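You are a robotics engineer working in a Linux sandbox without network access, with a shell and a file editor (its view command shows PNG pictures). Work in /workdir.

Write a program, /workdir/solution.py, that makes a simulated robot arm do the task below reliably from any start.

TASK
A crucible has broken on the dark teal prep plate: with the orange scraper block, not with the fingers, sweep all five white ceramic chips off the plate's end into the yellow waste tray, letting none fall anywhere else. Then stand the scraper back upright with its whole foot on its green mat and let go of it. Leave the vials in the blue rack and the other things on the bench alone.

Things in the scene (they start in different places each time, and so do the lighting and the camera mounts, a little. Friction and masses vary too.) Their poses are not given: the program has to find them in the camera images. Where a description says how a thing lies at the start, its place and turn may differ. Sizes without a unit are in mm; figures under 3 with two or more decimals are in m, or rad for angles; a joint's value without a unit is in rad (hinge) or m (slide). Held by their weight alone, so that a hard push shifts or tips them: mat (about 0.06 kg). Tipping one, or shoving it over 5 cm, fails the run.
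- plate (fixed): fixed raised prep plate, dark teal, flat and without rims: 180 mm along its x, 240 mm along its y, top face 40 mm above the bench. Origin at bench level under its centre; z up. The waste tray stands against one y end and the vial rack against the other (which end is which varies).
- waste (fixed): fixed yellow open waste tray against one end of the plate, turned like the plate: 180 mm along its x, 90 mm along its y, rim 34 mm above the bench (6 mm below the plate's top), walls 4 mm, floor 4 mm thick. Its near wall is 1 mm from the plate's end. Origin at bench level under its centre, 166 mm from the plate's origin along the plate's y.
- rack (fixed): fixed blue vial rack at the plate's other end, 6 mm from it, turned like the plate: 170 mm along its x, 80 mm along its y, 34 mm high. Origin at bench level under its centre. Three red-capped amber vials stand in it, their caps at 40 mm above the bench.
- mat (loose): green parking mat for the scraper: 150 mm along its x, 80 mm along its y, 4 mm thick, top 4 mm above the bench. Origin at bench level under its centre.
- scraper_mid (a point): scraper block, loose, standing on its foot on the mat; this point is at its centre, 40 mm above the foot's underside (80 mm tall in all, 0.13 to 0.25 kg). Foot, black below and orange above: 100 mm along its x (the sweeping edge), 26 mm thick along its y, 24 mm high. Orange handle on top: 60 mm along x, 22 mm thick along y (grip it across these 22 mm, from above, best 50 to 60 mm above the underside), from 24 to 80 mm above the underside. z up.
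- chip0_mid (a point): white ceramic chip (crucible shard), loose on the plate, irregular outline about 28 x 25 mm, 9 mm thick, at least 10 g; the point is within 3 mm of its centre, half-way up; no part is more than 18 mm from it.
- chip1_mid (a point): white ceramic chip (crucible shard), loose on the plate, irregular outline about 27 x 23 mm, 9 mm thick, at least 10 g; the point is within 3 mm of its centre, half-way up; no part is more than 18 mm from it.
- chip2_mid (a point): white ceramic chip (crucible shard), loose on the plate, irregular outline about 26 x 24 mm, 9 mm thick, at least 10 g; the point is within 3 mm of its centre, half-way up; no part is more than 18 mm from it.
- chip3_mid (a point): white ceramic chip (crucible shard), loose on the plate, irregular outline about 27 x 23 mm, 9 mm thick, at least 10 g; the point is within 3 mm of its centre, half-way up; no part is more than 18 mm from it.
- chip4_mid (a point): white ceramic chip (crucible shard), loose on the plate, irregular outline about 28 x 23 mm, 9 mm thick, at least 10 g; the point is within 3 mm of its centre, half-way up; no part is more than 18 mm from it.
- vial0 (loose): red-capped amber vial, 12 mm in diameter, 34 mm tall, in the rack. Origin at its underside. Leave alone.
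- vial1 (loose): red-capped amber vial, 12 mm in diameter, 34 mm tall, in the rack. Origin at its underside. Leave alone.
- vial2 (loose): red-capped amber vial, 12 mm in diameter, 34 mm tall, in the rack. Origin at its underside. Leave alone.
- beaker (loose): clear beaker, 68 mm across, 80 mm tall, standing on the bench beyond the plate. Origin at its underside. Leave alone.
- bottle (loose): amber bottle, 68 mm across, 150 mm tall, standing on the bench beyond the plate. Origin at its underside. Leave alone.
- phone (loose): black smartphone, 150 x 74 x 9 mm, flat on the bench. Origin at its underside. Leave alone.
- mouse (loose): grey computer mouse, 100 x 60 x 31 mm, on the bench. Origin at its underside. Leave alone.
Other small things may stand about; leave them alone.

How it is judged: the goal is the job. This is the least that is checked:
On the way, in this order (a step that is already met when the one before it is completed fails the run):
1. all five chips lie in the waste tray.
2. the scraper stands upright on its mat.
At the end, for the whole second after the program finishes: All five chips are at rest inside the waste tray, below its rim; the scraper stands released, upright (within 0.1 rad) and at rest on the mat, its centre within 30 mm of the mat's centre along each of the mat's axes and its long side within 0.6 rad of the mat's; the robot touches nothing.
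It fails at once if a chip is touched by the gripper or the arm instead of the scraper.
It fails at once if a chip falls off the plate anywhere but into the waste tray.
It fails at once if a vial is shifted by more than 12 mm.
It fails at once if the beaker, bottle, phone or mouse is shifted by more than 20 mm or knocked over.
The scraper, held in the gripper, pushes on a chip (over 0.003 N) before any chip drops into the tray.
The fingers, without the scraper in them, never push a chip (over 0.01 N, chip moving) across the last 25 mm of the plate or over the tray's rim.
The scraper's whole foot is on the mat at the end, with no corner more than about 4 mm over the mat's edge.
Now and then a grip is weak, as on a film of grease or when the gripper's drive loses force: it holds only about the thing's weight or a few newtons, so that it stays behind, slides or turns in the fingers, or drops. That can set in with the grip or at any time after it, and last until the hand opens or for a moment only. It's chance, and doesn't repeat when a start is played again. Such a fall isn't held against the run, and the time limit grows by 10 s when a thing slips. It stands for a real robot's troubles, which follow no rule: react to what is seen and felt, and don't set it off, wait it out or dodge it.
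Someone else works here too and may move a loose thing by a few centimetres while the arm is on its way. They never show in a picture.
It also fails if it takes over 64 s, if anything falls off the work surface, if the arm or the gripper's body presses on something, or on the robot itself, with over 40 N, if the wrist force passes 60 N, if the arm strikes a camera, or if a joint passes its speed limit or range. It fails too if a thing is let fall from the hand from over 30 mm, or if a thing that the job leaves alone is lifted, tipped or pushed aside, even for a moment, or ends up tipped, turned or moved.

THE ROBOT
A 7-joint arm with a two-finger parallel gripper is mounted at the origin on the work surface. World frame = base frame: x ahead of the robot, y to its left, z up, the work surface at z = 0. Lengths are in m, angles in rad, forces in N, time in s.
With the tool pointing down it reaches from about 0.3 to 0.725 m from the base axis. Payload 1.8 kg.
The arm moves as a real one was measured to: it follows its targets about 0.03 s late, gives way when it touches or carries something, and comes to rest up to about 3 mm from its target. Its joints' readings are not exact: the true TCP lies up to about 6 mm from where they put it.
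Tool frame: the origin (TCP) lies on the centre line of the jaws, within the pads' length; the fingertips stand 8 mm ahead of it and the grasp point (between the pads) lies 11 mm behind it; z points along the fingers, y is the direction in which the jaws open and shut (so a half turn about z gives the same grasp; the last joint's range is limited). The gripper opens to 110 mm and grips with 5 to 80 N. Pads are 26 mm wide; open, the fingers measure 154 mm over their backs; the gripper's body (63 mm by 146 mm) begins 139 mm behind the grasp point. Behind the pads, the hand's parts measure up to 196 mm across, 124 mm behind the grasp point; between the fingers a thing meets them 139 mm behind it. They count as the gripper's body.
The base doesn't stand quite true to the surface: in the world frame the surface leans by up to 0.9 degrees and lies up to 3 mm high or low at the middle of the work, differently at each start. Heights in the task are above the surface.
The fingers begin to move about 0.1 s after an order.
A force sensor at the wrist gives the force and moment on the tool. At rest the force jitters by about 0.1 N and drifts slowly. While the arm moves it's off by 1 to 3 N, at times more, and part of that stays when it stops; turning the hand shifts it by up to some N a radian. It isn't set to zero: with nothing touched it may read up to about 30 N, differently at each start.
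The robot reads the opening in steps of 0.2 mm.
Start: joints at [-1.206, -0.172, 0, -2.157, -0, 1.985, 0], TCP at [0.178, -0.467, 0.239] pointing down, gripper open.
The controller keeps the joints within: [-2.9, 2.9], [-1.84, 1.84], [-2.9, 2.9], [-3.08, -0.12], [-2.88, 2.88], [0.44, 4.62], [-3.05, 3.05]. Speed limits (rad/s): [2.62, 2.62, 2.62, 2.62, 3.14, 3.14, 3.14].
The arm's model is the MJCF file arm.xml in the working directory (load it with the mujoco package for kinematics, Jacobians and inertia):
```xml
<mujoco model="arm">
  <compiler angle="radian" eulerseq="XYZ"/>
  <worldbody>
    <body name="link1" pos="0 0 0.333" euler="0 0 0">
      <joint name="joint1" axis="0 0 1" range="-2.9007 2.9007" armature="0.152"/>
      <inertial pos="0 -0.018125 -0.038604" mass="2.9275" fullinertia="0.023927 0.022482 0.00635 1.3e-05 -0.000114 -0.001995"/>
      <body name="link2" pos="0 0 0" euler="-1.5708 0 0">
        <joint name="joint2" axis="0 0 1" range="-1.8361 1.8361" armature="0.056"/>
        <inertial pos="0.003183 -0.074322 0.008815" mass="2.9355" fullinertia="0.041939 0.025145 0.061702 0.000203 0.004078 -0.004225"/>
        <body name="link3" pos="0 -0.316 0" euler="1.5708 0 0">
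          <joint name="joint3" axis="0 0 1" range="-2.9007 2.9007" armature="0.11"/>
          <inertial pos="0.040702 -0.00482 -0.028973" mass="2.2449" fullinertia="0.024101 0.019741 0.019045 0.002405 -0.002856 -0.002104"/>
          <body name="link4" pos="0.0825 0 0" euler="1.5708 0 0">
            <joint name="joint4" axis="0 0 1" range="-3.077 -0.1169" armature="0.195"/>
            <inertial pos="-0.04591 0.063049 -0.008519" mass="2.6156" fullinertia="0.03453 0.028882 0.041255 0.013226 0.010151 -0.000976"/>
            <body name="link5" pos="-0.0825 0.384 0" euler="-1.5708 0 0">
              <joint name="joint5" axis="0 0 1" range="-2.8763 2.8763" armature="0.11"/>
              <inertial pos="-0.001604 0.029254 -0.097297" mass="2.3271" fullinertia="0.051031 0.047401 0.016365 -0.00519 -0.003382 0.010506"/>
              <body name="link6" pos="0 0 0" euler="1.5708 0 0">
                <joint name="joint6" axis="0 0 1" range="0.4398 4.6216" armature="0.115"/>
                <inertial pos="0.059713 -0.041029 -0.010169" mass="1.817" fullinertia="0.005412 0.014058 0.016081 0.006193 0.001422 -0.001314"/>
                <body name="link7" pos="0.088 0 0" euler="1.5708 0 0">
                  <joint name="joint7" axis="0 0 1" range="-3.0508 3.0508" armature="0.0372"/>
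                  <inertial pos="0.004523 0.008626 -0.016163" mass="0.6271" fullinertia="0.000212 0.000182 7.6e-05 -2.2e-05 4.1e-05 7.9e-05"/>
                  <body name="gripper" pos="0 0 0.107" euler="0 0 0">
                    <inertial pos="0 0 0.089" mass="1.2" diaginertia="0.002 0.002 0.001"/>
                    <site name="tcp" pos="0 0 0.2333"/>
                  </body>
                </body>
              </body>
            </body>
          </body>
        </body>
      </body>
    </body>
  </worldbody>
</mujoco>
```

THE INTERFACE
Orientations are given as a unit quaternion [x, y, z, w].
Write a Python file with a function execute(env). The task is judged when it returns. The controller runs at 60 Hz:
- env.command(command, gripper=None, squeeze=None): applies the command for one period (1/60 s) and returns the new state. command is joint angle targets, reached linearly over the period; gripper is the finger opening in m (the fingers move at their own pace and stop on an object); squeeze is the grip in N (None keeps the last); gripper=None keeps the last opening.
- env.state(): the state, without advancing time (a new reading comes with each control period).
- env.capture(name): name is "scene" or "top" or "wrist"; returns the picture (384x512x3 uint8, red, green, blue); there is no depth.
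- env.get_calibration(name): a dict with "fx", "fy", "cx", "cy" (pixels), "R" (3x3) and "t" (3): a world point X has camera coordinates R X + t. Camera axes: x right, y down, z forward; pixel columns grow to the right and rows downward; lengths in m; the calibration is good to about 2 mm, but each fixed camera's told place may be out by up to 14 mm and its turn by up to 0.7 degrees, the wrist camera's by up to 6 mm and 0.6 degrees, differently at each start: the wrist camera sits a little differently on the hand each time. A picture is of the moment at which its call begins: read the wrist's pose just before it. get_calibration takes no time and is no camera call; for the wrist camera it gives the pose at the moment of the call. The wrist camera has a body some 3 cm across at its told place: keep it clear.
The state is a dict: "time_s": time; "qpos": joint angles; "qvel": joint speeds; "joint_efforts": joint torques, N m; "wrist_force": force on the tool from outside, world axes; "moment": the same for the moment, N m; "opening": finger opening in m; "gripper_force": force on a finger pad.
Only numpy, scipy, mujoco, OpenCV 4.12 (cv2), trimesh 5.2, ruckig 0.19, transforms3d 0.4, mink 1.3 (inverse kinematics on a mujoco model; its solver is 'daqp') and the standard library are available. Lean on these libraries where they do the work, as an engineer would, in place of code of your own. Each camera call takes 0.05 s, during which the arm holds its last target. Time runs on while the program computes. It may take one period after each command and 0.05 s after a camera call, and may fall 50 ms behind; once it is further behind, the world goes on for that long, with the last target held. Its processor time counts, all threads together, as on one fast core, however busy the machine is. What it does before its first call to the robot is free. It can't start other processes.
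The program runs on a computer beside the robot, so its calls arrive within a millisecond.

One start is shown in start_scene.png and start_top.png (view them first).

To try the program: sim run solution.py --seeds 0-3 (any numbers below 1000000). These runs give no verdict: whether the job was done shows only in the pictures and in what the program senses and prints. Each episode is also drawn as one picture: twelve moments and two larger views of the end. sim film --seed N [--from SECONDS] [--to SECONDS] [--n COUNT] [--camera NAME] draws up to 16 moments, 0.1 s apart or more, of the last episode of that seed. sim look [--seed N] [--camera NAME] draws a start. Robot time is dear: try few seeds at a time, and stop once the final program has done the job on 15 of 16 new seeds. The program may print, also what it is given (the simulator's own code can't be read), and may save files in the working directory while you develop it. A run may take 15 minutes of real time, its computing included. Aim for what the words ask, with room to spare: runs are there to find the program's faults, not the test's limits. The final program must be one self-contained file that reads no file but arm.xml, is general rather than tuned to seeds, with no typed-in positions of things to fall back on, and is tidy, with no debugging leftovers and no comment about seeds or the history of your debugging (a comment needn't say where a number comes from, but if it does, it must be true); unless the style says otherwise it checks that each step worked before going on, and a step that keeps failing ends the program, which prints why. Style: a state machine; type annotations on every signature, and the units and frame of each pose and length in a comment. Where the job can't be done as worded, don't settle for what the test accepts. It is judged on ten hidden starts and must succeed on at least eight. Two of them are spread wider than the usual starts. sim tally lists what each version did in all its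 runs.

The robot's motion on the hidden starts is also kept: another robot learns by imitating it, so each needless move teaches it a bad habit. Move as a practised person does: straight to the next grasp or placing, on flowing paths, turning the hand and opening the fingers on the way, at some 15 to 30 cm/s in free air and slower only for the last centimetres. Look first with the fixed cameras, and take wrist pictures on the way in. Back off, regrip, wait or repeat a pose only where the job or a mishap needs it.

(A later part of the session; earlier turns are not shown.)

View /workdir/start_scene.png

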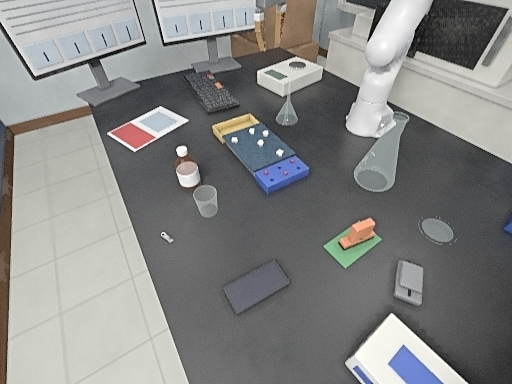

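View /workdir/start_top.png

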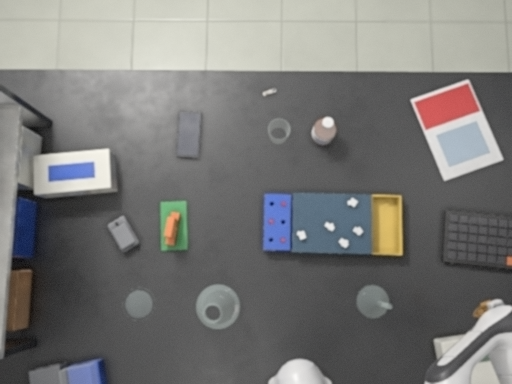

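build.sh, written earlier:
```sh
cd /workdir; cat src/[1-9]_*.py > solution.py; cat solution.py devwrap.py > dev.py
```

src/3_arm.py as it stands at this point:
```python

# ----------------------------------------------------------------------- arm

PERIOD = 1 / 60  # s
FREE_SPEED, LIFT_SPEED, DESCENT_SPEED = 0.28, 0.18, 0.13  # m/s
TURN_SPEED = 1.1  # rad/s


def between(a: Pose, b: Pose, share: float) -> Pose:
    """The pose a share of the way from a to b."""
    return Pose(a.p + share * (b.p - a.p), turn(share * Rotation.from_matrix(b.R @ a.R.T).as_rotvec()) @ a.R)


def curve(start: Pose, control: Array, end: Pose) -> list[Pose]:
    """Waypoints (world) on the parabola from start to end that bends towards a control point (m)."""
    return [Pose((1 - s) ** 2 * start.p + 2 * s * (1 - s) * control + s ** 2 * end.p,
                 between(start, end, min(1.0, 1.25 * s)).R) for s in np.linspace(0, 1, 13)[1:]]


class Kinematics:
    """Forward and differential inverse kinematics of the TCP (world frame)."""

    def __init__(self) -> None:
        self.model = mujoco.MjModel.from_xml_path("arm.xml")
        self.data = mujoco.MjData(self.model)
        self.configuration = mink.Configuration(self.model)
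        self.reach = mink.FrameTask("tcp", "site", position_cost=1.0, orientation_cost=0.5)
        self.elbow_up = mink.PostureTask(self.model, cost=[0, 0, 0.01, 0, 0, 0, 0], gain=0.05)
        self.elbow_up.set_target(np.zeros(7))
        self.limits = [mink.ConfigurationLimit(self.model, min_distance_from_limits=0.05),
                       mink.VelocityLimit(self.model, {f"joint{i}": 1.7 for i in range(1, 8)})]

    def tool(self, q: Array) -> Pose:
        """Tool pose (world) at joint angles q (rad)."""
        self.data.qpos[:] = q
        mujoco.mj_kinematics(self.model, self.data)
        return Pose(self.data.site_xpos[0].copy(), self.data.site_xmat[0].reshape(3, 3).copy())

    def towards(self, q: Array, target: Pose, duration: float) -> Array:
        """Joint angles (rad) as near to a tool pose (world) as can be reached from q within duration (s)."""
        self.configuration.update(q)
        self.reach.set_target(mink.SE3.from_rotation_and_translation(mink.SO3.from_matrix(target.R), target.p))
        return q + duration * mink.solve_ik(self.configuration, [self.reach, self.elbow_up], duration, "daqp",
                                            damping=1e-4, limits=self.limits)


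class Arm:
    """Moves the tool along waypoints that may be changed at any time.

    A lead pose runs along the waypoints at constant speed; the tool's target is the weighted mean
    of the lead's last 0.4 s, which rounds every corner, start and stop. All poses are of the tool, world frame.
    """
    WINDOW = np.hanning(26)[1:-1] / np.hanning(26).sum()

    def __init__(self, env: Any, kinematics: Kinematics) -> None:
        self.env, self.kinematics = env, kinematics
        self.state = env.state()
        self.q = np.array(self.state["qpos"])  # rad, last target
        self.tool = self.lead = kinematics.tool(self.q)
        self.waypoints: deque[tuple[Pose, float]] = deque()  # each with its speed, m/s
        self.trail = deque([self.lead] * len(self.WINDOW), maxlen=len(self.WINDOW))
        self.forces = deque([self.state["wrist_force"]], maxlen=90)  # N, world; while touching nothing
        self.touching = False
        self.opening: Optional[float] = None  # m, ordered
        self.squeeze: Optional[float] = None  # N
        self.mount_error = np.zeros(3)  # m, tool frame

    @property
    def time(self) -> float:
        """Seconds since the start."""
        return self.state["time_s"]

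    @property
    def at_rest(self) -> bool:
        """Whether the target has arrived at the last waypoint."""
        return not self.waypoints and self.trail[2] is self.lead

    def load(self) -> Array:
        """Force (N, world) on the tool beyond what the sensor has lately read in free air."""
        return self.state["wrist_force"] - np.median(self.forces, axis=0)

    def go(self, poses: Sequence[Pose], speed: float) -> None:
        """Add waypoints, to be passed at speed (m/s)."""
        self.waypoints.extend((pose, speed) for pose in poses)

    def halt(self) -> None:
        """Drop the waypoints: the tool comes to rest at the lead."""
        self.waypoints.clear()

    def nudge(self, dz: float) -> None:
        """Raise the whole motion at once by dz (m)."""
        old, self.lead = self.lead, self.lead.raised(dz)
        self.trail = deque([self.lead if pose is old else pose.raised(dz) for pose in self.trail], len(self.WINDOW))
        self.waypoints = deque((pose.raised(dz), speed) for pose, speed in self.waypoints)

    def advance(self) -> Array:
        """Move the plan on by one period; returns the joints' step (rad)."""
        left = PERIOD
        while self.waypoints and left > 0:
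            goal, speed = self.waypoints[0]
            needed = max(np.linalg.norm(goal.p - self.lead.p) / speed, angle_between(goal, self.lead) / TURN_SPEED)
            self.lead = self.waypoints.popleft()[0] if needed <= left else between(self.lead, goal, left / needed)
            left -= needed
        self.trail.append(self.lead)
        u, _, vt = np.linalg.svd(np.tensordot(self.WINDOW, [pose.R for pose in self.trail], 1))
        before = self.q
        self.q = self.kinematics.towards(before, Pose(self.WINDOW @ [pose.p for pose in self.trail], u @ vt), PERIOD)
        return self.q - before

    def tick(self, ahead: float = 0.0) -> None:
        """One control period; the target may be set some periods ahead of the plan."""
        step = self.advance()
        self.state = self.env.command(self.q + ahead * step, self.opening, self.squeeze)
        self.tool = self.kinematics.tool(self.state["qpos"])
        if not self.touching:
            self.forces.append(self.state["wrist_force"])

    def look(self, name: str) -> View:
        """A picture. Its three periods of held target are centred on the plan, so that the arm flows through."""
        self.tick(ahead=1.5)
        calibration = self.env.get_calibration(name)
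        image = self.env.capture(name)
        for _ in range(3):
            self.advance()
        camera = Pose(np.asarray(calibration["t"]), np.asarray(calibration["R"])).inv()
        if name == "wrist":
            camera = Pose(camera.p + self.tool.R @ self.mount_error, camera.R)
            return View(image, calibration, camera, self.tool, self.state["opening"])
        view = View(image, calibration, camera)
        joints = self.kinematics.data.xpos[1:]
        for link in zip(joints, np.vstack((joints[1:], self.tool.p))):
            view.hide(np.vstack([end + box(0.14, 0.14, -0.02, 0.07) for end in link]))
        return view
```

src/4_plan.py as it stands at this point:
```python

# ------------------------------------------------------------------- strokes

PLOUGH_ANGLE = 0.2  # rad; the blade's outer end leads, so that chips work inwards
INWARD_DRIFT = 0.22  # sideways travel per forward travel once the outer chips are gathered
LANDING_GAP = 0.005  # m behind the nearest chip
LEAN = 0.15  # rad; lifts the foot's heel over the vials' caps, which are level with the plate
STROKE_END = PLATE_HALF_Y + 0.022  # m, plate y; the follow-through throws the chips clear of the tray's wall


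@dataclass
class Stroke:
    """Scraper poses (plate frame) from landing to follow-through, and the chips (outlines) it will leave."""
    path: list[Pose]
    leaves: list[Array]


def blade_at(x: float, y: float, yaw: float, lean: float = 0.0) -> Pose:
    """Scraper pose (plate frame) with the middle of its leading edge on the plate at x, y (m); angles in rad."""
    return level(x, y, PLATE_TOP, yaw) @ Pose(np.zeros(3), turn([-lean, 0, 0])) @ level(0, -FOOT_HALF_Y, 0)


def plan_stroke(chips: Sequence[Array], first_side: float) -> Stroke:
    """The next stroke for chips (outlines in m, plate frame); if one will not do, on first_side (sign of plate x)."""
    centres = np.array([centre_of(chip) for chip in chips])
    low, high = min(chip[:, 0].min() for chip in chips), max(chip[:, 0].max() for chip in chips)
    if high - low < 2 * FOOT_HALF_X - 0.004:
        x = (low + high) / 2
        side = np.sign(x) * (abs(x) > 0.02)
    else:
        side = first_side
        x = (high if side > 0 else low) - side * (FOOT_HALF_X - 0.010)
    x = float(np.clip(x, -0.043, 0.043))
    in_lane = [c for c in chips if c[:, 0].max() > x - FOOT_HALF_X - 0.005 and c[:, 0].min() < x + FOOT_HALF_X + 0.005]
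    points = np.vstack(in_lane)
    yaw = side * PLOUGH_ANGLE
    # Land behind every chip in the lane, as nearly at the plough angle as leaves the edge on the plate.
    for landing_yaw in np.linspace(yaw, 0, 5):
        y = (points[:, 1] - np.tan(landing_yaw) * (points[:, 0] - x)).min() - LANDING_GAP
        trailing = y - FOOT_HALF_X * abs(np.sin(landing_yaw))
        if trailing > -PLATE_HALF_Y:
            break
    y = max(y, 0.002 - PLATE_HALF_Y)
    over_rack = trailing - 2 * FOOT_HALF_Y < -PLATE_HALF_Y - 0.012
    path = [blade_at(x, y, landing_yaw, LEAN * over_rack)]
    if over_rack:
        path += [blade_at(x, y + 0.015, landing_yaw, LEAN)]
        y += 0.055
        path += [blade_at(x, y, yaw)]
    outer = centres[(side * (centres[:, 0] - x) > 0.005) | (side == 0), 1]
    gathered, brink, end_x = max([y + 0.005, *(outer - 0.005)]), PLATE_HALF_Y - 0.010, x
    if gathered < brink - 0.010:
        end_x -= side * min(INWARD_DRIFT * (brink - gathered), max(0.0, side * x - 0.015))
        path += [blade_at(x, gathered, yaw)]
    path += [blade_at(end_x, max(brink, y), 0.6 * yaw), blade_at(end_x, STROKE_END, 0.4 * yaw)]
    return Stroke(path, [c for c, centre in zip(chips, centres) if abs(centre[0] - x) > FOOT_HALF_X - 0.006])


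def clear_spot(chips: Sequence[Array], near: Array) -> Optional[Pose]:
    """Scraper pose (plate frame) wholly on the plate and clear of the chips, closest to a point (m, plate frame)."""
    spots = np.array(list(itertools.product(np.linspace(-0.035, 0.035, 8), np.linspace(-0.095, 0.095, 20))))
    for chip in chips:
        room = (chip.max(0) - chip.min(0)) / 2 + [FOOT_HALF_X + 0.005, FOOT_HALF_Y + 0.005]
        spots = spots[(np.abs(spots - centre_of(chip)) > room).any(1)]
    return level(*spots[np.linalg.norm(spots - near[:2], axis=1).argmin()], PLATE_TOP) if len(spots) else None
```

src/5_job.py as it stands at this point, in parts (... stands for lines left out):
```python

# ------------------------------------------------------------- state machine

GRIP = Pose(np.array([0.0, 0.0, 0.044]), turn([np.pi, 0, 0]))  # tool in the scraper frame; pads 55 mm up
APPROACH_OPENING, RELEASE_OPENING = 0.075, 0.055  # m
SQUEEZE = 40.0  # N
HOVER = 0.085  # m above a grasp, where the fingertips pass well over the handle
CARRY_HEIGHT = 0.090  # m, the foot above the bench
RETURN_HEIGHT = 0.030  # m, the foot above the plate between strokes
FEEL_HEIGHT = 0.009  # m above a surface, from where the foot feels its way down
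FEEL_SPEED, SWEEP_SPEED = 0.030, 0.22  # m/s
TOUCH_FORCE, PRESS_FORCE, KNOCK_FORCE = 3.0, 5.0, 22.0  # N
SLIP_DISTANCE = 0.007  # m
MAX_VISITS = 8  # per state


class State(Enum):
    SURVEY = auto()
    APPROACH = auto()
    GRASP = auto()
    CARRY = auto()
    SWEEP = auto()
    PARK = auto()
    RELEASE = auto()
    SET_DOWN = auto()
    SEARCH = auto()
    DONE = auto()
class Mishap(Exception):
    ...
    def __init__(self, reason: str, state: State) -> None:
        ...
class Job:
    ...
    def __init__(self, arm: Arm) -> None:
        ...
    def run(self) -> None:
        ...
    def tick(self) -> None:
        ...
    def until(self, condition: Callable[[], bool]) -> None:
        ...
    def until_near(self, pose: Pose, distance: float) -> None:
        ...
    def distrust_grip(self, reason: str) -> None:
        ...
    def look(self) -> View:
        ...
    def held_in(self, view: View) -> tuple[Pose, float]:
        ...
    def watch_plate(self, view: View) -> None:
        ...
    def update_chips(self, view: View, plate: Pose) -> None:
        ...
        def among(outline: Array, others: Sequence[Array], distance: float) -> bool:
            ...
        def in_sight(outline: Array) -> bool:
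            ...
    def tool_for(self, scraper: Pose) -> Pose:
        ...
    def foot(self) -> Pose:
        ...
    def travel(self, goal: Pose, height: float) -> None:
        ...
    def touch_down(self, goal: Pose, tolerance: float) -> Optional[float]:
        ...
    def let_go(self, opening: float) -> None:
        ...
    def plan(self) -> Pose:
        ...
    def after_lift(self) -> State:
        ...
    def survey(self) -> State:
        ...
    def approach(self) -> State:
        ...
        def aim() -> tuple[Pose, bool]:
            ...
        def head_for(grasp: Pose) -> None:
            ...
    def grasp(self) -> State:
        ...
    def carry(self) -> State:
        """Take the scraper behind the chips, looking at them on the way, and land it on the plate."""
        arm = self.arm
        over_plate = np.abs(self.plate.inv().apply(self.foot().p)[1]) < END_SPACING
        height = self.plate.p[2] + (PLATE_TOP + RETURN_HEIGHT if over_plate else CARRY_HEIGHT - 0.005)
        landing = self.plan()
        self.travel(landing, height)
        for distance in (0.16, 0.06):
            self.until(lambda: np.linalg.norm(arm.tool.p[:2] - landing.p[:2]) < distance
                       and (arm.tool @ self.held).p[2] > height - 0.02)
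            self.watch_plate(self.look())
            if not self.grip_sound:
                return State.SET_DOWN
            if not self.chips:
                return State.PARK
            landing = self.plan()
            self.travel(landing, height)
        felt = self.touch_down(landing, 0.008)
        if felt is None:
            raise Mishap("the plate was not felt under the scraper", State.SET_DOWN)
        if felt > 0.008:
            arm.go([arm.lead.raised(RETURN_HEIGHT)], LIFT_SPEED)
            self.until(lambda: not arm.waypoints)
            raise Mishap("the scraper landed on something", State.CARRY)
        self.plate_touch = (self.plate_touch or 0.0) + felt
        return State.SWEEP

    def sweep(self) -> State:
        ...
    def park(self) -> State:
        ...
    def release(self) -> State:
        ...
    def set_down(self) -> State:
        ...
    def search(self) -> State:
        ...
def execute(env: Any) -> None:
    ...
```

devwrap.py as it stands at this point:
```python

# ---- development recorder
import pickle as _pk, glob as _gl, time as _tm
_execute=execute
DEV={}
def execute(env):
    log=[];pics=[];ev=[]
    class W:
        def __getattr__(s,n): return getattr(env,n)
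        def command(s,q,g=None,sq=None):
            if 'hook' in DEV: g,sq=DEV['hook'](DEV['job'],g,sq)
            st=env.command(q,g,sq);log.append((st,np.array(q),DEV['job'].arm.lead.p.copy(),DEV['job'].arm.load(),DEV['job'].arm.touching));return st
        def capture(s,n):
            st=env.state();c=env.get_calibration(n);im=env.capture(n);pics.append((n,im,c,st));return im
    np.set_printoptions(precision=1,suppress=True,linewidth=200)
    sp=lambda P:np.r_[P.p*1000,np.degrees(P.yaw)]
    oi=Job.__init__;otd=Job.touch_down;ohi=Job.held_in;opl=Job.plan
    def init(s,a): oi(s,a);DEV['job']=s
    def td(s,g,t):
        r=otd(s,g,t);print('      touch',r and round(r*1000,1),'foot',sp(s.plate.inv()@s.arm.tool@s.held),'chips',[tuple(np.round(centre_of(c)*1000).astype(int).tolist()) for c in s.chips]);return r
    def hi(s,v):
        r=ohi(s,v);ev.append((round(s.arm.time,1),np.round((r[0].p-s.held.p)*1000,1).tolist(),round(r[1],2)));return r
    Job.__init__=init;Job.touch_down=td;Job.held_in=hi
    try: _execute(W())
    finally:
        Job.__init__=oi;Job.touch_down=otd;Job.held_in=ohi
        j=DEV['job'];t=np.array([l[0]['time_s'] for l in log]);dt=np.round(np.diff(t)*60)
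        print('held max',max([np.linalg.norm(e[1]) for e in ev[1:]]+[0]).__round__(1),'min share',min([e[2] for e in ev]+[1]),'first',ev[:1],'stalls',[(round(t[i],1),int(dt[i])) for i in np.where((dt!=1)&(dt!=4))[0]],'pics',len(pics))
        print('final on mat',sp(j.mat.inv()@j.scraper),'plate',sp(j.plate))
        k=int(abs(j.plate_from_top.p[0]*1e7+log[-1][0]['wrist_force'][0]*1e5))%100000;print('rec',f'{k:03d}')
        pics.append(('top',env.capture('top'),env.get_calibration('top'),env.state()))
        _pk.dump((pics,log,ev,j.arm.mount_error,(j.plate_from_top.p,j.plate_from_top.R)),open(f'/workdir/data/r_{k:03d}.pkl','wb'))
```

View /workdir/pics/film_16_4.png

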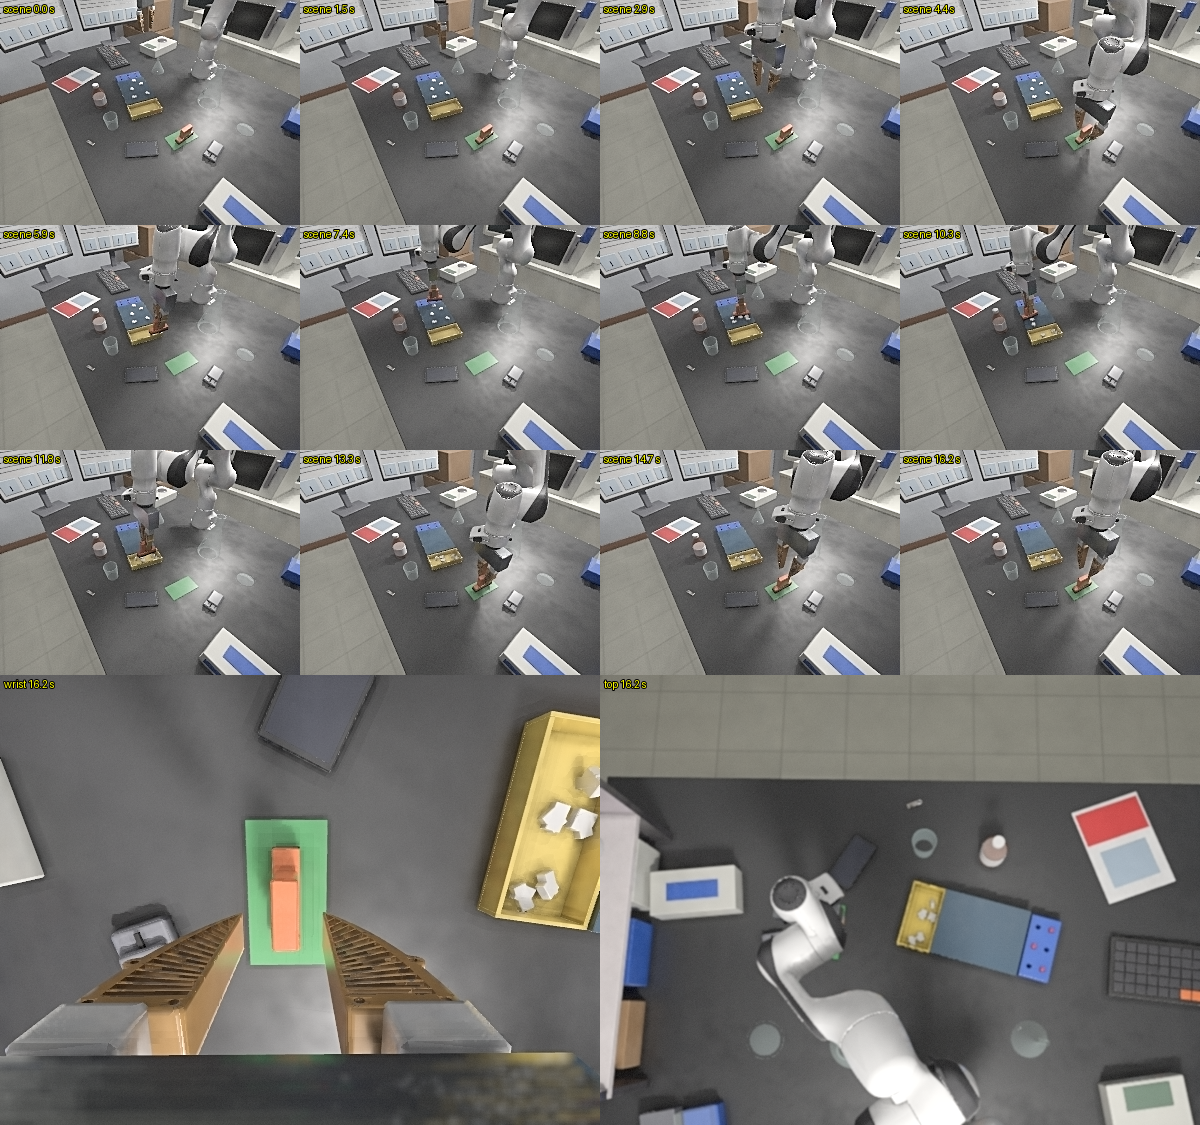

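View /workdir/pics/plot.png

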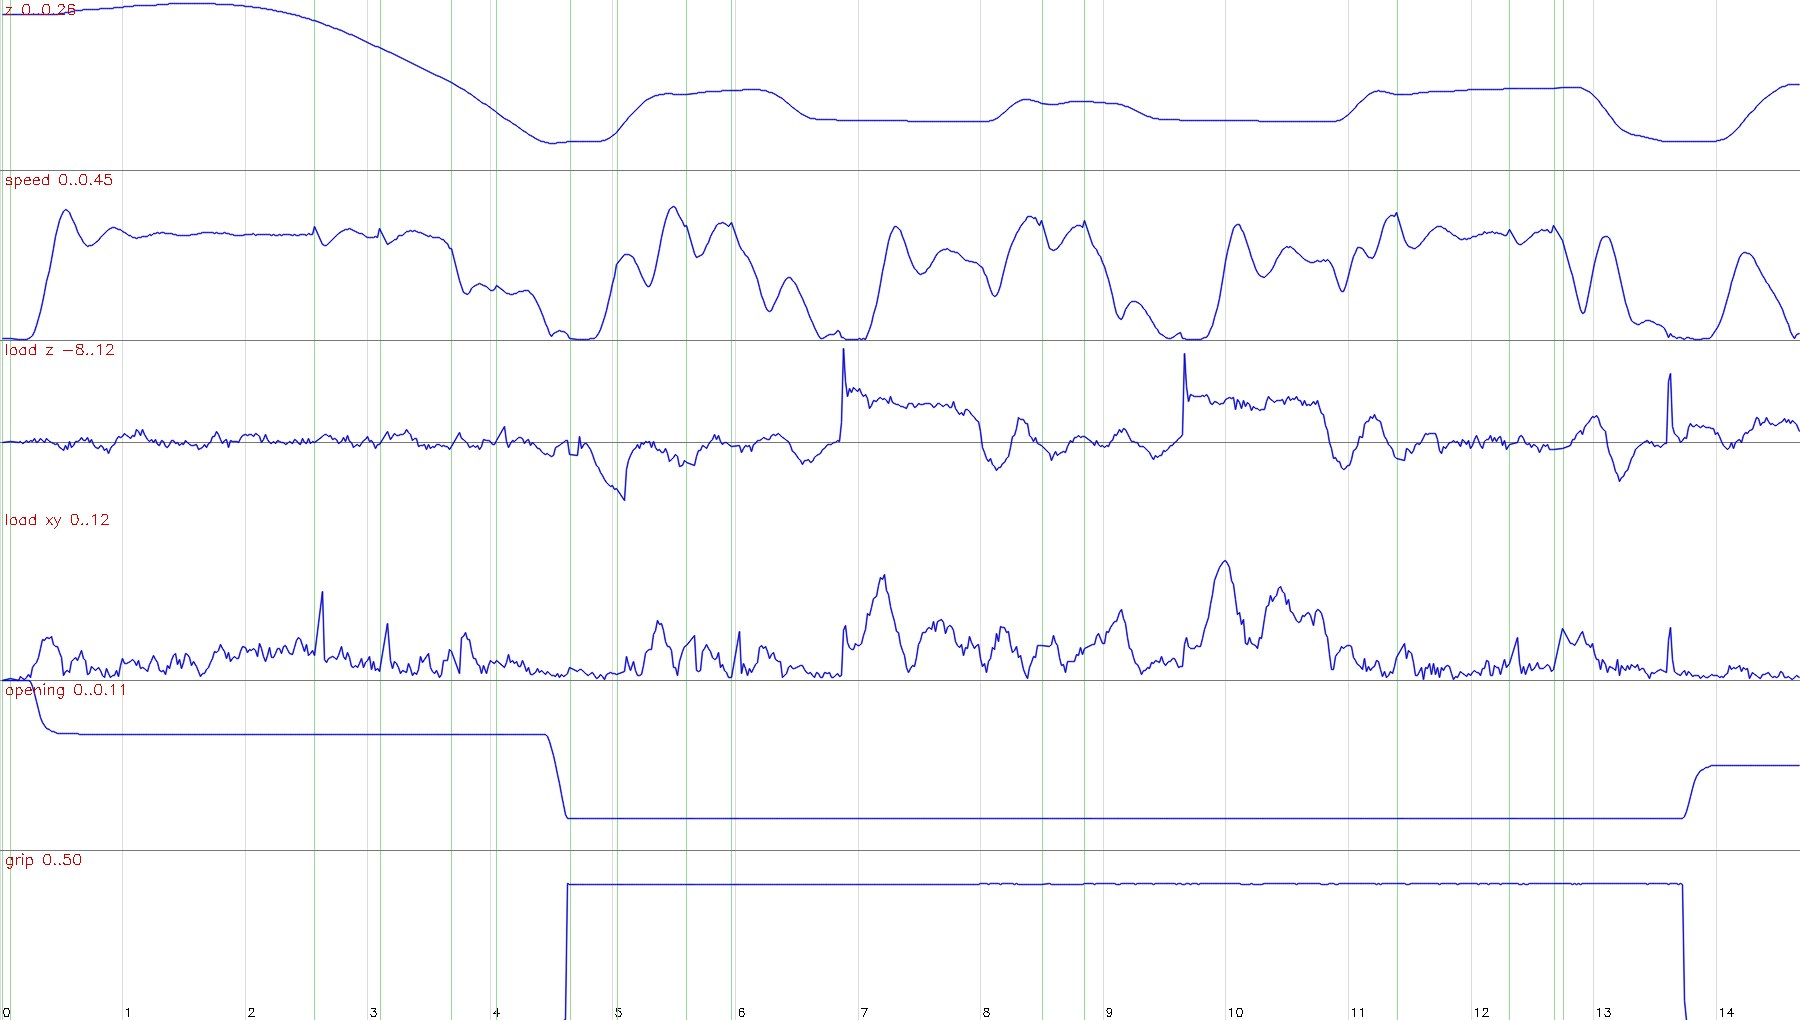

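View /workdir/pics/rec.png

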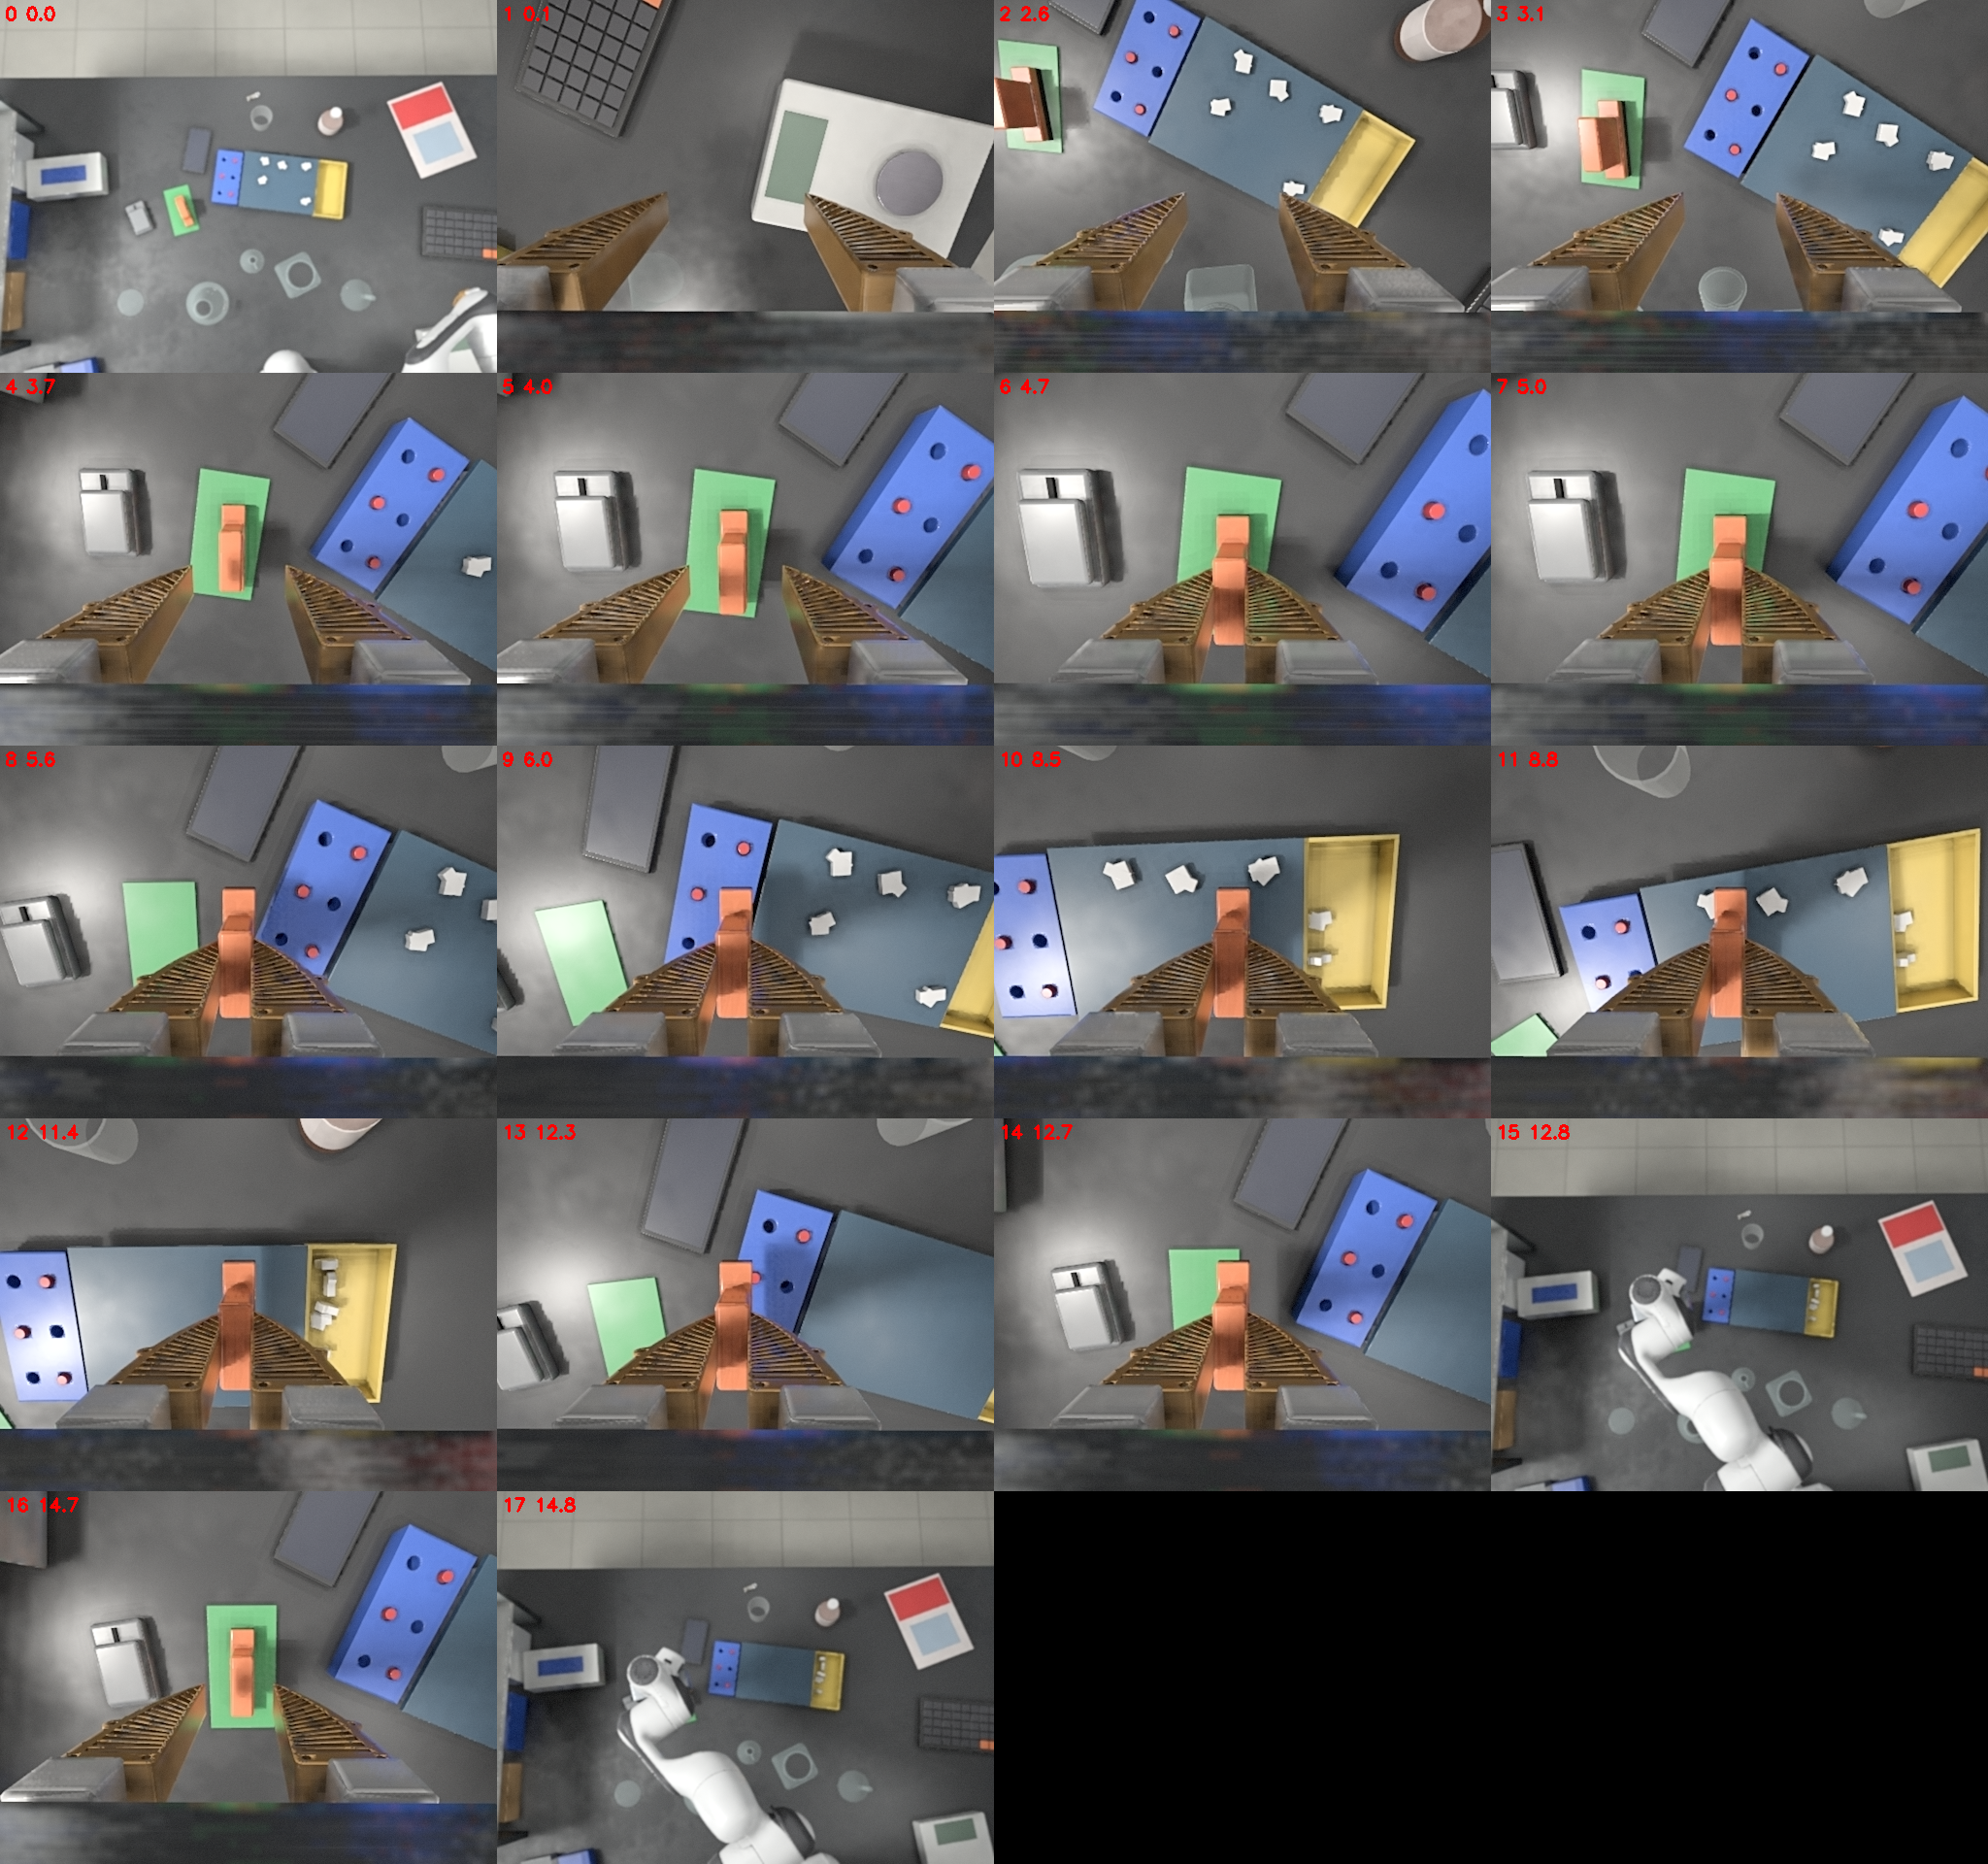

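```bash
cd /workdir; python - <<'E'
def sub(f,*ps):
    s=open(f).read()
    for a,b in ps:
        assert a in s,a
        s=s.replace(a,b)
    open(f,'w').write(s)
sub('src/3_arm.py',("WINDOW = np.hanning(26)[1:-1] / np.hanning(26).sum()","WINDOW = np.convolve(np.ones(24) / 24, np.ones(7) / 7)  # its 0.4 s flat cancels the arm's sway"),("last 0.4 s,","last 0.5 s,"),("self.trail[2] is","self.trail[1] is"))
sub('src/4_plan.py',("PLATE_HALF_Y + 0.022","PLATE_HALF_Y + 0.032"))
sub('src/5_job.py',("0.030, 0.22  #","0.028, 0.23  #"),("self.touch_down(landing, 0.008)","self.touch_down(landing, 0.011)"),("HOVER = 0.085","HOVER = 0.090"))
sub('devwrap.py',("        pics.append(('top'","""        try:
            if j.held is None and not DEV.get('noinspect'):
                a=j.arm;a.halt();a.go([a.lead.at_height(.16)],.2);a.go([(facing(j.plate@level(0,.185,0),j.outward)@GRIP).at_height(.12)@level(-.05,0,0)],.4)
                while not a.at_rest:a.tick()
                v=a.look('wrist');c=v.project(j.plate.apply([0,.166,.02])).astype(int)
                cv2.imwrite(f'/workdir/data/tray_{k:03d}.png',cv2.getRectSubPix(v.image,(170,250),tuple(map(float,c)))[...,::-1])
        except Exception as e: print(e)
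        pics.append(('top'"""),("        j=DEV['job'];t=","        j=DEV['job'];j.arm.env=env;t="))
E
cat > sub.py <<'E'
def sub(f,*ps):
    s=open(f).read()
    for a,b in ps:
        assert a in s,a
        s=s.replace(a,b)
    open(f,'w').write(s)
E
cat > trays.py <<'E'
import sys,re,cv2,numpy as np,os
t=open(sys.argv[1]).read();ims=[]
for s,r in re.findall(r'seed (\d+): .*?rec (\d+)',t,re.S):
    f=f'data/tray_{r}.png'
    if os.path.exists(f): ims.append(cv2.putText(cv2.resize(cv2.imread(f),None,fx=1.6,fy=1.6,interpolation=cv2.INTER_CUBIC),s,(4,20),0,.7,(0,0,255),2))
while len(ims)%6: ims.append(ims[0]*0)
cv2.imwrite('pics/trays.png',np.vstack([np.hstack(ims[i:i+6]) for i in range(0,len(ims),6)]))
E
sh build.sh; sim run dev.py --seeds 6-13 | tee o1.txt; python trays.py o1.txt
```

View /workdir/pics/trays.png

```text
seed 6: ran (19.53 s)
  peaks (forces smoothed over 0.04 s; joint_speed as a share of its limit): {'wrist_N': 6.08, 'joint_speed': 0.44}
  printed:
      0.0 s  SURVEY
      3.4 s  APPROACH
      4.7 s  GRASP
      5.4 s  CARRY
          touch -2.7 foot [  41.3 -114.    39.2 -168.6] chips [(65, -77), (50, -6), (-27, -22), (60, 76), (-22, 92)]
      7.6 s  SWEEP
      8.9 s  CARRY
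          touch -2.5 foot [-28.7 -53.4  34.8 168.5] chips [(-28, -21)]
     10.6 s  SWEEP
     11.7 s  PARK
          touch -2.2 foot [ 239.5 -318.1   -2.   169.8] chips []
     14.9 s  RELEASE
    Done: the plate is clear and the scraper stands on its mat.
    held max 1.1 min share 0.92 first [(5.0, [1.1, -0.6, -2.2], 0.92)] stalls [] pics 17
    final on mat [1.5 0.7 0.3 0.6] plate [610.6  22.5   3.7 176.2]
    rec 67945
seed 7: ran (18.72 s)
  peaks (forces smoothed over 0.04 s; joint_speed as a share of its limit): {'wrist_N': 5.97, 'joint_speed': 0.37}
  printed:
      0.0 s  SURVEY
      3.4 s  APPROACH
      4.7 s  GRASP
      5.4 s  CARRY
          touch -3.6 foot [  -9.7 -114.9   38.4  -11.5] chips [(1, 0), (59, 92), (57, -25), (9, -85), (-34, 90)]
      8.4 s  SWEEP
      9.7 s  CARRY
          touch -4.3 foot [ 44.6 -59.9  32.2  11.3] chips [(59, 91), (57, -24)]
     11.5 s  SWEEP
     12.5 s  PARK
          touch -5.0 foot [-111.9  379.8   -6.4   14.5] chips []
     14.9 s  RELEASE
    Done: the plate is clear and the scraper stands on its mat.
    held max 4.3 min share 0.91 first [(5.0, [1.1, -0.4, -1.6], 0.91)] stalls [] pics 17
    final on mat [-2.9 -0.5 -1.4  0.3] plate [640.4 -39.5  -0.9  -8.8]
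    rec 20849
seed 8: ran (20.03 s)
  peaks (forces smoothed over 0.04 s; joint_speed as a share of its limit): {'wrist_N': 5.65, 'joint_speed': 0.33}
  printed:
      0.0 s  SURVEY
      3.1 s  APPROACH
      4.4 s  GRASP
      5.1 s  CARRY
          touch -3.8 foot [  18.7 -124.4   38.2 -174.4] chips [(18, -5), (-60, -84), (41, -91), (8, 88), (-50, 48)]
      7.4 s  SWEEP
      8.7 s  CARRY
          touch 0.3 foot [ -44.  -115.1   38.4  168.5] chips [(-50, 49), (-60, -82)]
     10.5 s  SWEEP
     11.8 s  PARK
          touch -3.5 foot [  94.8 -427.5    1.6  174.6] chips []
     15.2 s  RELEASE
    Done: the plate is clear and the scraper stands on its mat.
    held max 1.5 min share 0.94 first [(4.7, [-0.4, 0.0, 1.1], 0.97)] stalls [] pics 17
    final on mat [-1.9  1.  -0.5 -0.2] plate [ 544.5 -104.9    1.8 -170. ]
    rec 17856
seed 9: ran (19.62 s)
  peaks (forces smoothed over 0.04 s; joint_speed as a share of its limit): {'wrist_N': 6.79, 'joint_speed': 0.4}
  printed:
      0.0 s  SURVEY
      3.0 s  APPROACH
      4.3 s  GRASP
      5.0 s  CARRY
          touch -4.4 foot [  35.2  -98.5   35.7 -168.6] chips [(41, 63), (17, -71), (-36, 15), (-56, -39), (58, -18)]
      7.4 s  SWEEP
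      8.6 s  CARRY
          touch -1.5 foot [-44.3 -73.7  34.2 168.5] chips [(-37, 16), (-56, -39)]
     10.4 s  SWEEP
     11.5 s  PARK
          touch -6.9 foot [-127.1 -373.6   -2.8 -172.7] chips []
     14.9 s  RELEASE
    Done: the plate is clear and the scraper stands on its mat.
    held max 1.2 min share 0.88 first [(4.7, [-2.3, -0.4, 4.6], 0.88)] stalls [] pics 17
    final on mat [ 1.3  0.5 -2.7 -0.2] plate [ 518.   -61.7    1.4 -170.1]
    rec 5810
seed 10: ran (19.75 s, 0.05 s of it while the program computed)
  peaks (forces smoothed over 0.04 s; joint_speed as a share of its limit): {'wrist_N': 6.33, 'joint_speed': 0.26}
  printed:
      0.0 s  SURVEY
      3.0 s  APPROACH
      4.3 s  GRASP
      5.0 s  CARRY
          touch -5.7 foot [ -39.3 -112.3   36.2  -11.5] chips [(12, -8), (31, -95), (67, -23), (-61, -36), (-55, 38)]
      8.4 s  SWEEP
      9.7 s  CARRY
          touch 0.4 foot [  43.4 -123.6   36.6    8.6] chips [(68, -22), (31, -94)]
     11.5 s  SWEEP
     12.8 s  PARK
          touch -3.2 foot [-213.2  465.6   -3.7    5.5] chips []
     15.7 s  RELEASE
    Done: the plate is clear and the scraper stands on its mat.
    held max 2.9 min share 0.88 first [(4.6, [-0.2, -0.5, 0.9], 0.91)] stalls [] pics 17
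    final on mat [ 0.7  0.  -0.1  0.3] plate [ 483.9 -155.9   -0.7  -11.8]
    rec 90449
seed 11: ran (21.03 s)
  peaks (forces smoothed over 0.04 s; joint_speed as a share of its limit): {'wrist_N': 6.86, 'joint_speed': 0.26}
  printed:
      0.0 s  SURVEY
      3.4 s  APPROACH
      4.7 s  GRASP
      5.4 s  CARRY
          touch -3.4 foot [  39.9 -127.4   38.5 -177.2] chips [(39, -96), (16, -40), (-40, -79), (64, 63), (-16, 55)]
      8.0 s  SWEEP
      9.3 s  CARRY
          touch 2.1 foot [ -37.2 -111.8   40.7  168.4] chips [(-27, 66), (-41, -76)]
     11.1 s  SWEEP
     12.3 s  PARK
          touch -4.7 foot [ 277.2 -429.4    0.6 -149.7] chips []
     16.1 s  RELEASE
    Done: the plate is clear and the scraper stands on its mat.
    held max 3.4 min share 0.94 first [(5.0, [-0.3, 0.1, 1.7], 0.94)] stalls [] pics 17
    final on mat [-2.5  1.8 -1.  -0.3] plate [ 609.9 -121.9    2.1  164.2]
    rec 76497
seed 12: ran (19.2 s)
  peaks (forces smoothed over 0.04 s; joint_speed as a share of its limit): {'wrist_N': 7.99, 'joint_speed': 0.38}
  printed:
      0.0 s  SURVEY
      3.6 s  APPROACH
      4.8 s  GRASP
      5.5 s  CARRY
          touch -0.2 foot [ -34.8 -117.5   41.8  -11.5] chips [(-15, 94), (9, -5), (43, 51), (-57, -81), (27, -64)]
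      8.7 s  SWEEP
      9.9 s  CARRY
          touch 1.2 foot [ 43.9 -80.8  41.1  11.5] chips [(51, 61), (36, -49)]
     11.5 s  SWEEP
     12.7 s  PARK
          touch -2.6 foot [-194.   426.    -1.8    7.4] chips []
     15.2 s  RELEASE
    Done: the plate is clear and the scraper stands on its mat.
    held max 4.4 min share 0.91 first [(5.2, [-0.3, 0.0, 2.4], 0.91)] stalls [] pics 17
    final on mat [ 1.1  0.9  0.3 -0.2] plate [578.  -21.5  -0.2 -10.9]
    rec 87622
seed 13: ran (16.62 s)
  peaks (forces smoothed over 0.04 s; joint_speed as a share of its limit): {'wrist_N': 5.44, 'joint_speed': 0.48}
  printed:
      0.0 s  SURVEY
      3.1 s  APPROACH
      4.4 s  GRASP
      5.1 s  CARRY
          touch -2.9 foot [ -24.9 -120.9   39.   -11.5] chips [(50, 72), (-48, -82), (3, -63), (-47, 67), (-6, 25)]
      7.8 s  SWEEP
      9.1 s  CARRY
          touch 0.1 foot [44.3 37.6 37.2 11.4] chips [(50, 72)]
     10.4 s  SWEEP
     11.0 s  PARK
          touch -1.7 foot [-98.2 292.3   1.6  27. ] chips []
     12.9 s  RELEASE
    Done: the plate is clear and the scraper stands on its mat.
    held max 3.2 min share 0.94 first [(4.7, [-0.0, -0.2, -1.7], 0.95)] stalls [] pics 17
    final on mat [-1.3 -1.3  1.  -0.1] plate [529.6  61.9  -1.   -8.1]
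    rec 51347
seed 6 drawn, picture: /workdir/pics/film_24_6.png
seed 7 drawn, picture: /workdir/pics/film_24_7.png
seed 8 drawn, picture: /workdir/pics/film_24_8.png
seed 9 drawn, picture: /workdir/pics/film_24_9.png
seed 10 drawn, picture: /workdir/pics/film_24_10.png
seed 11 drawn, picture: /workdir/pics/film_24_11.png
seed 12 drawn, picture: /workdir/pics/film_24_12.png
seed 13 drawn, picture: /workdir/pics/film_24_13.png
8 run
```

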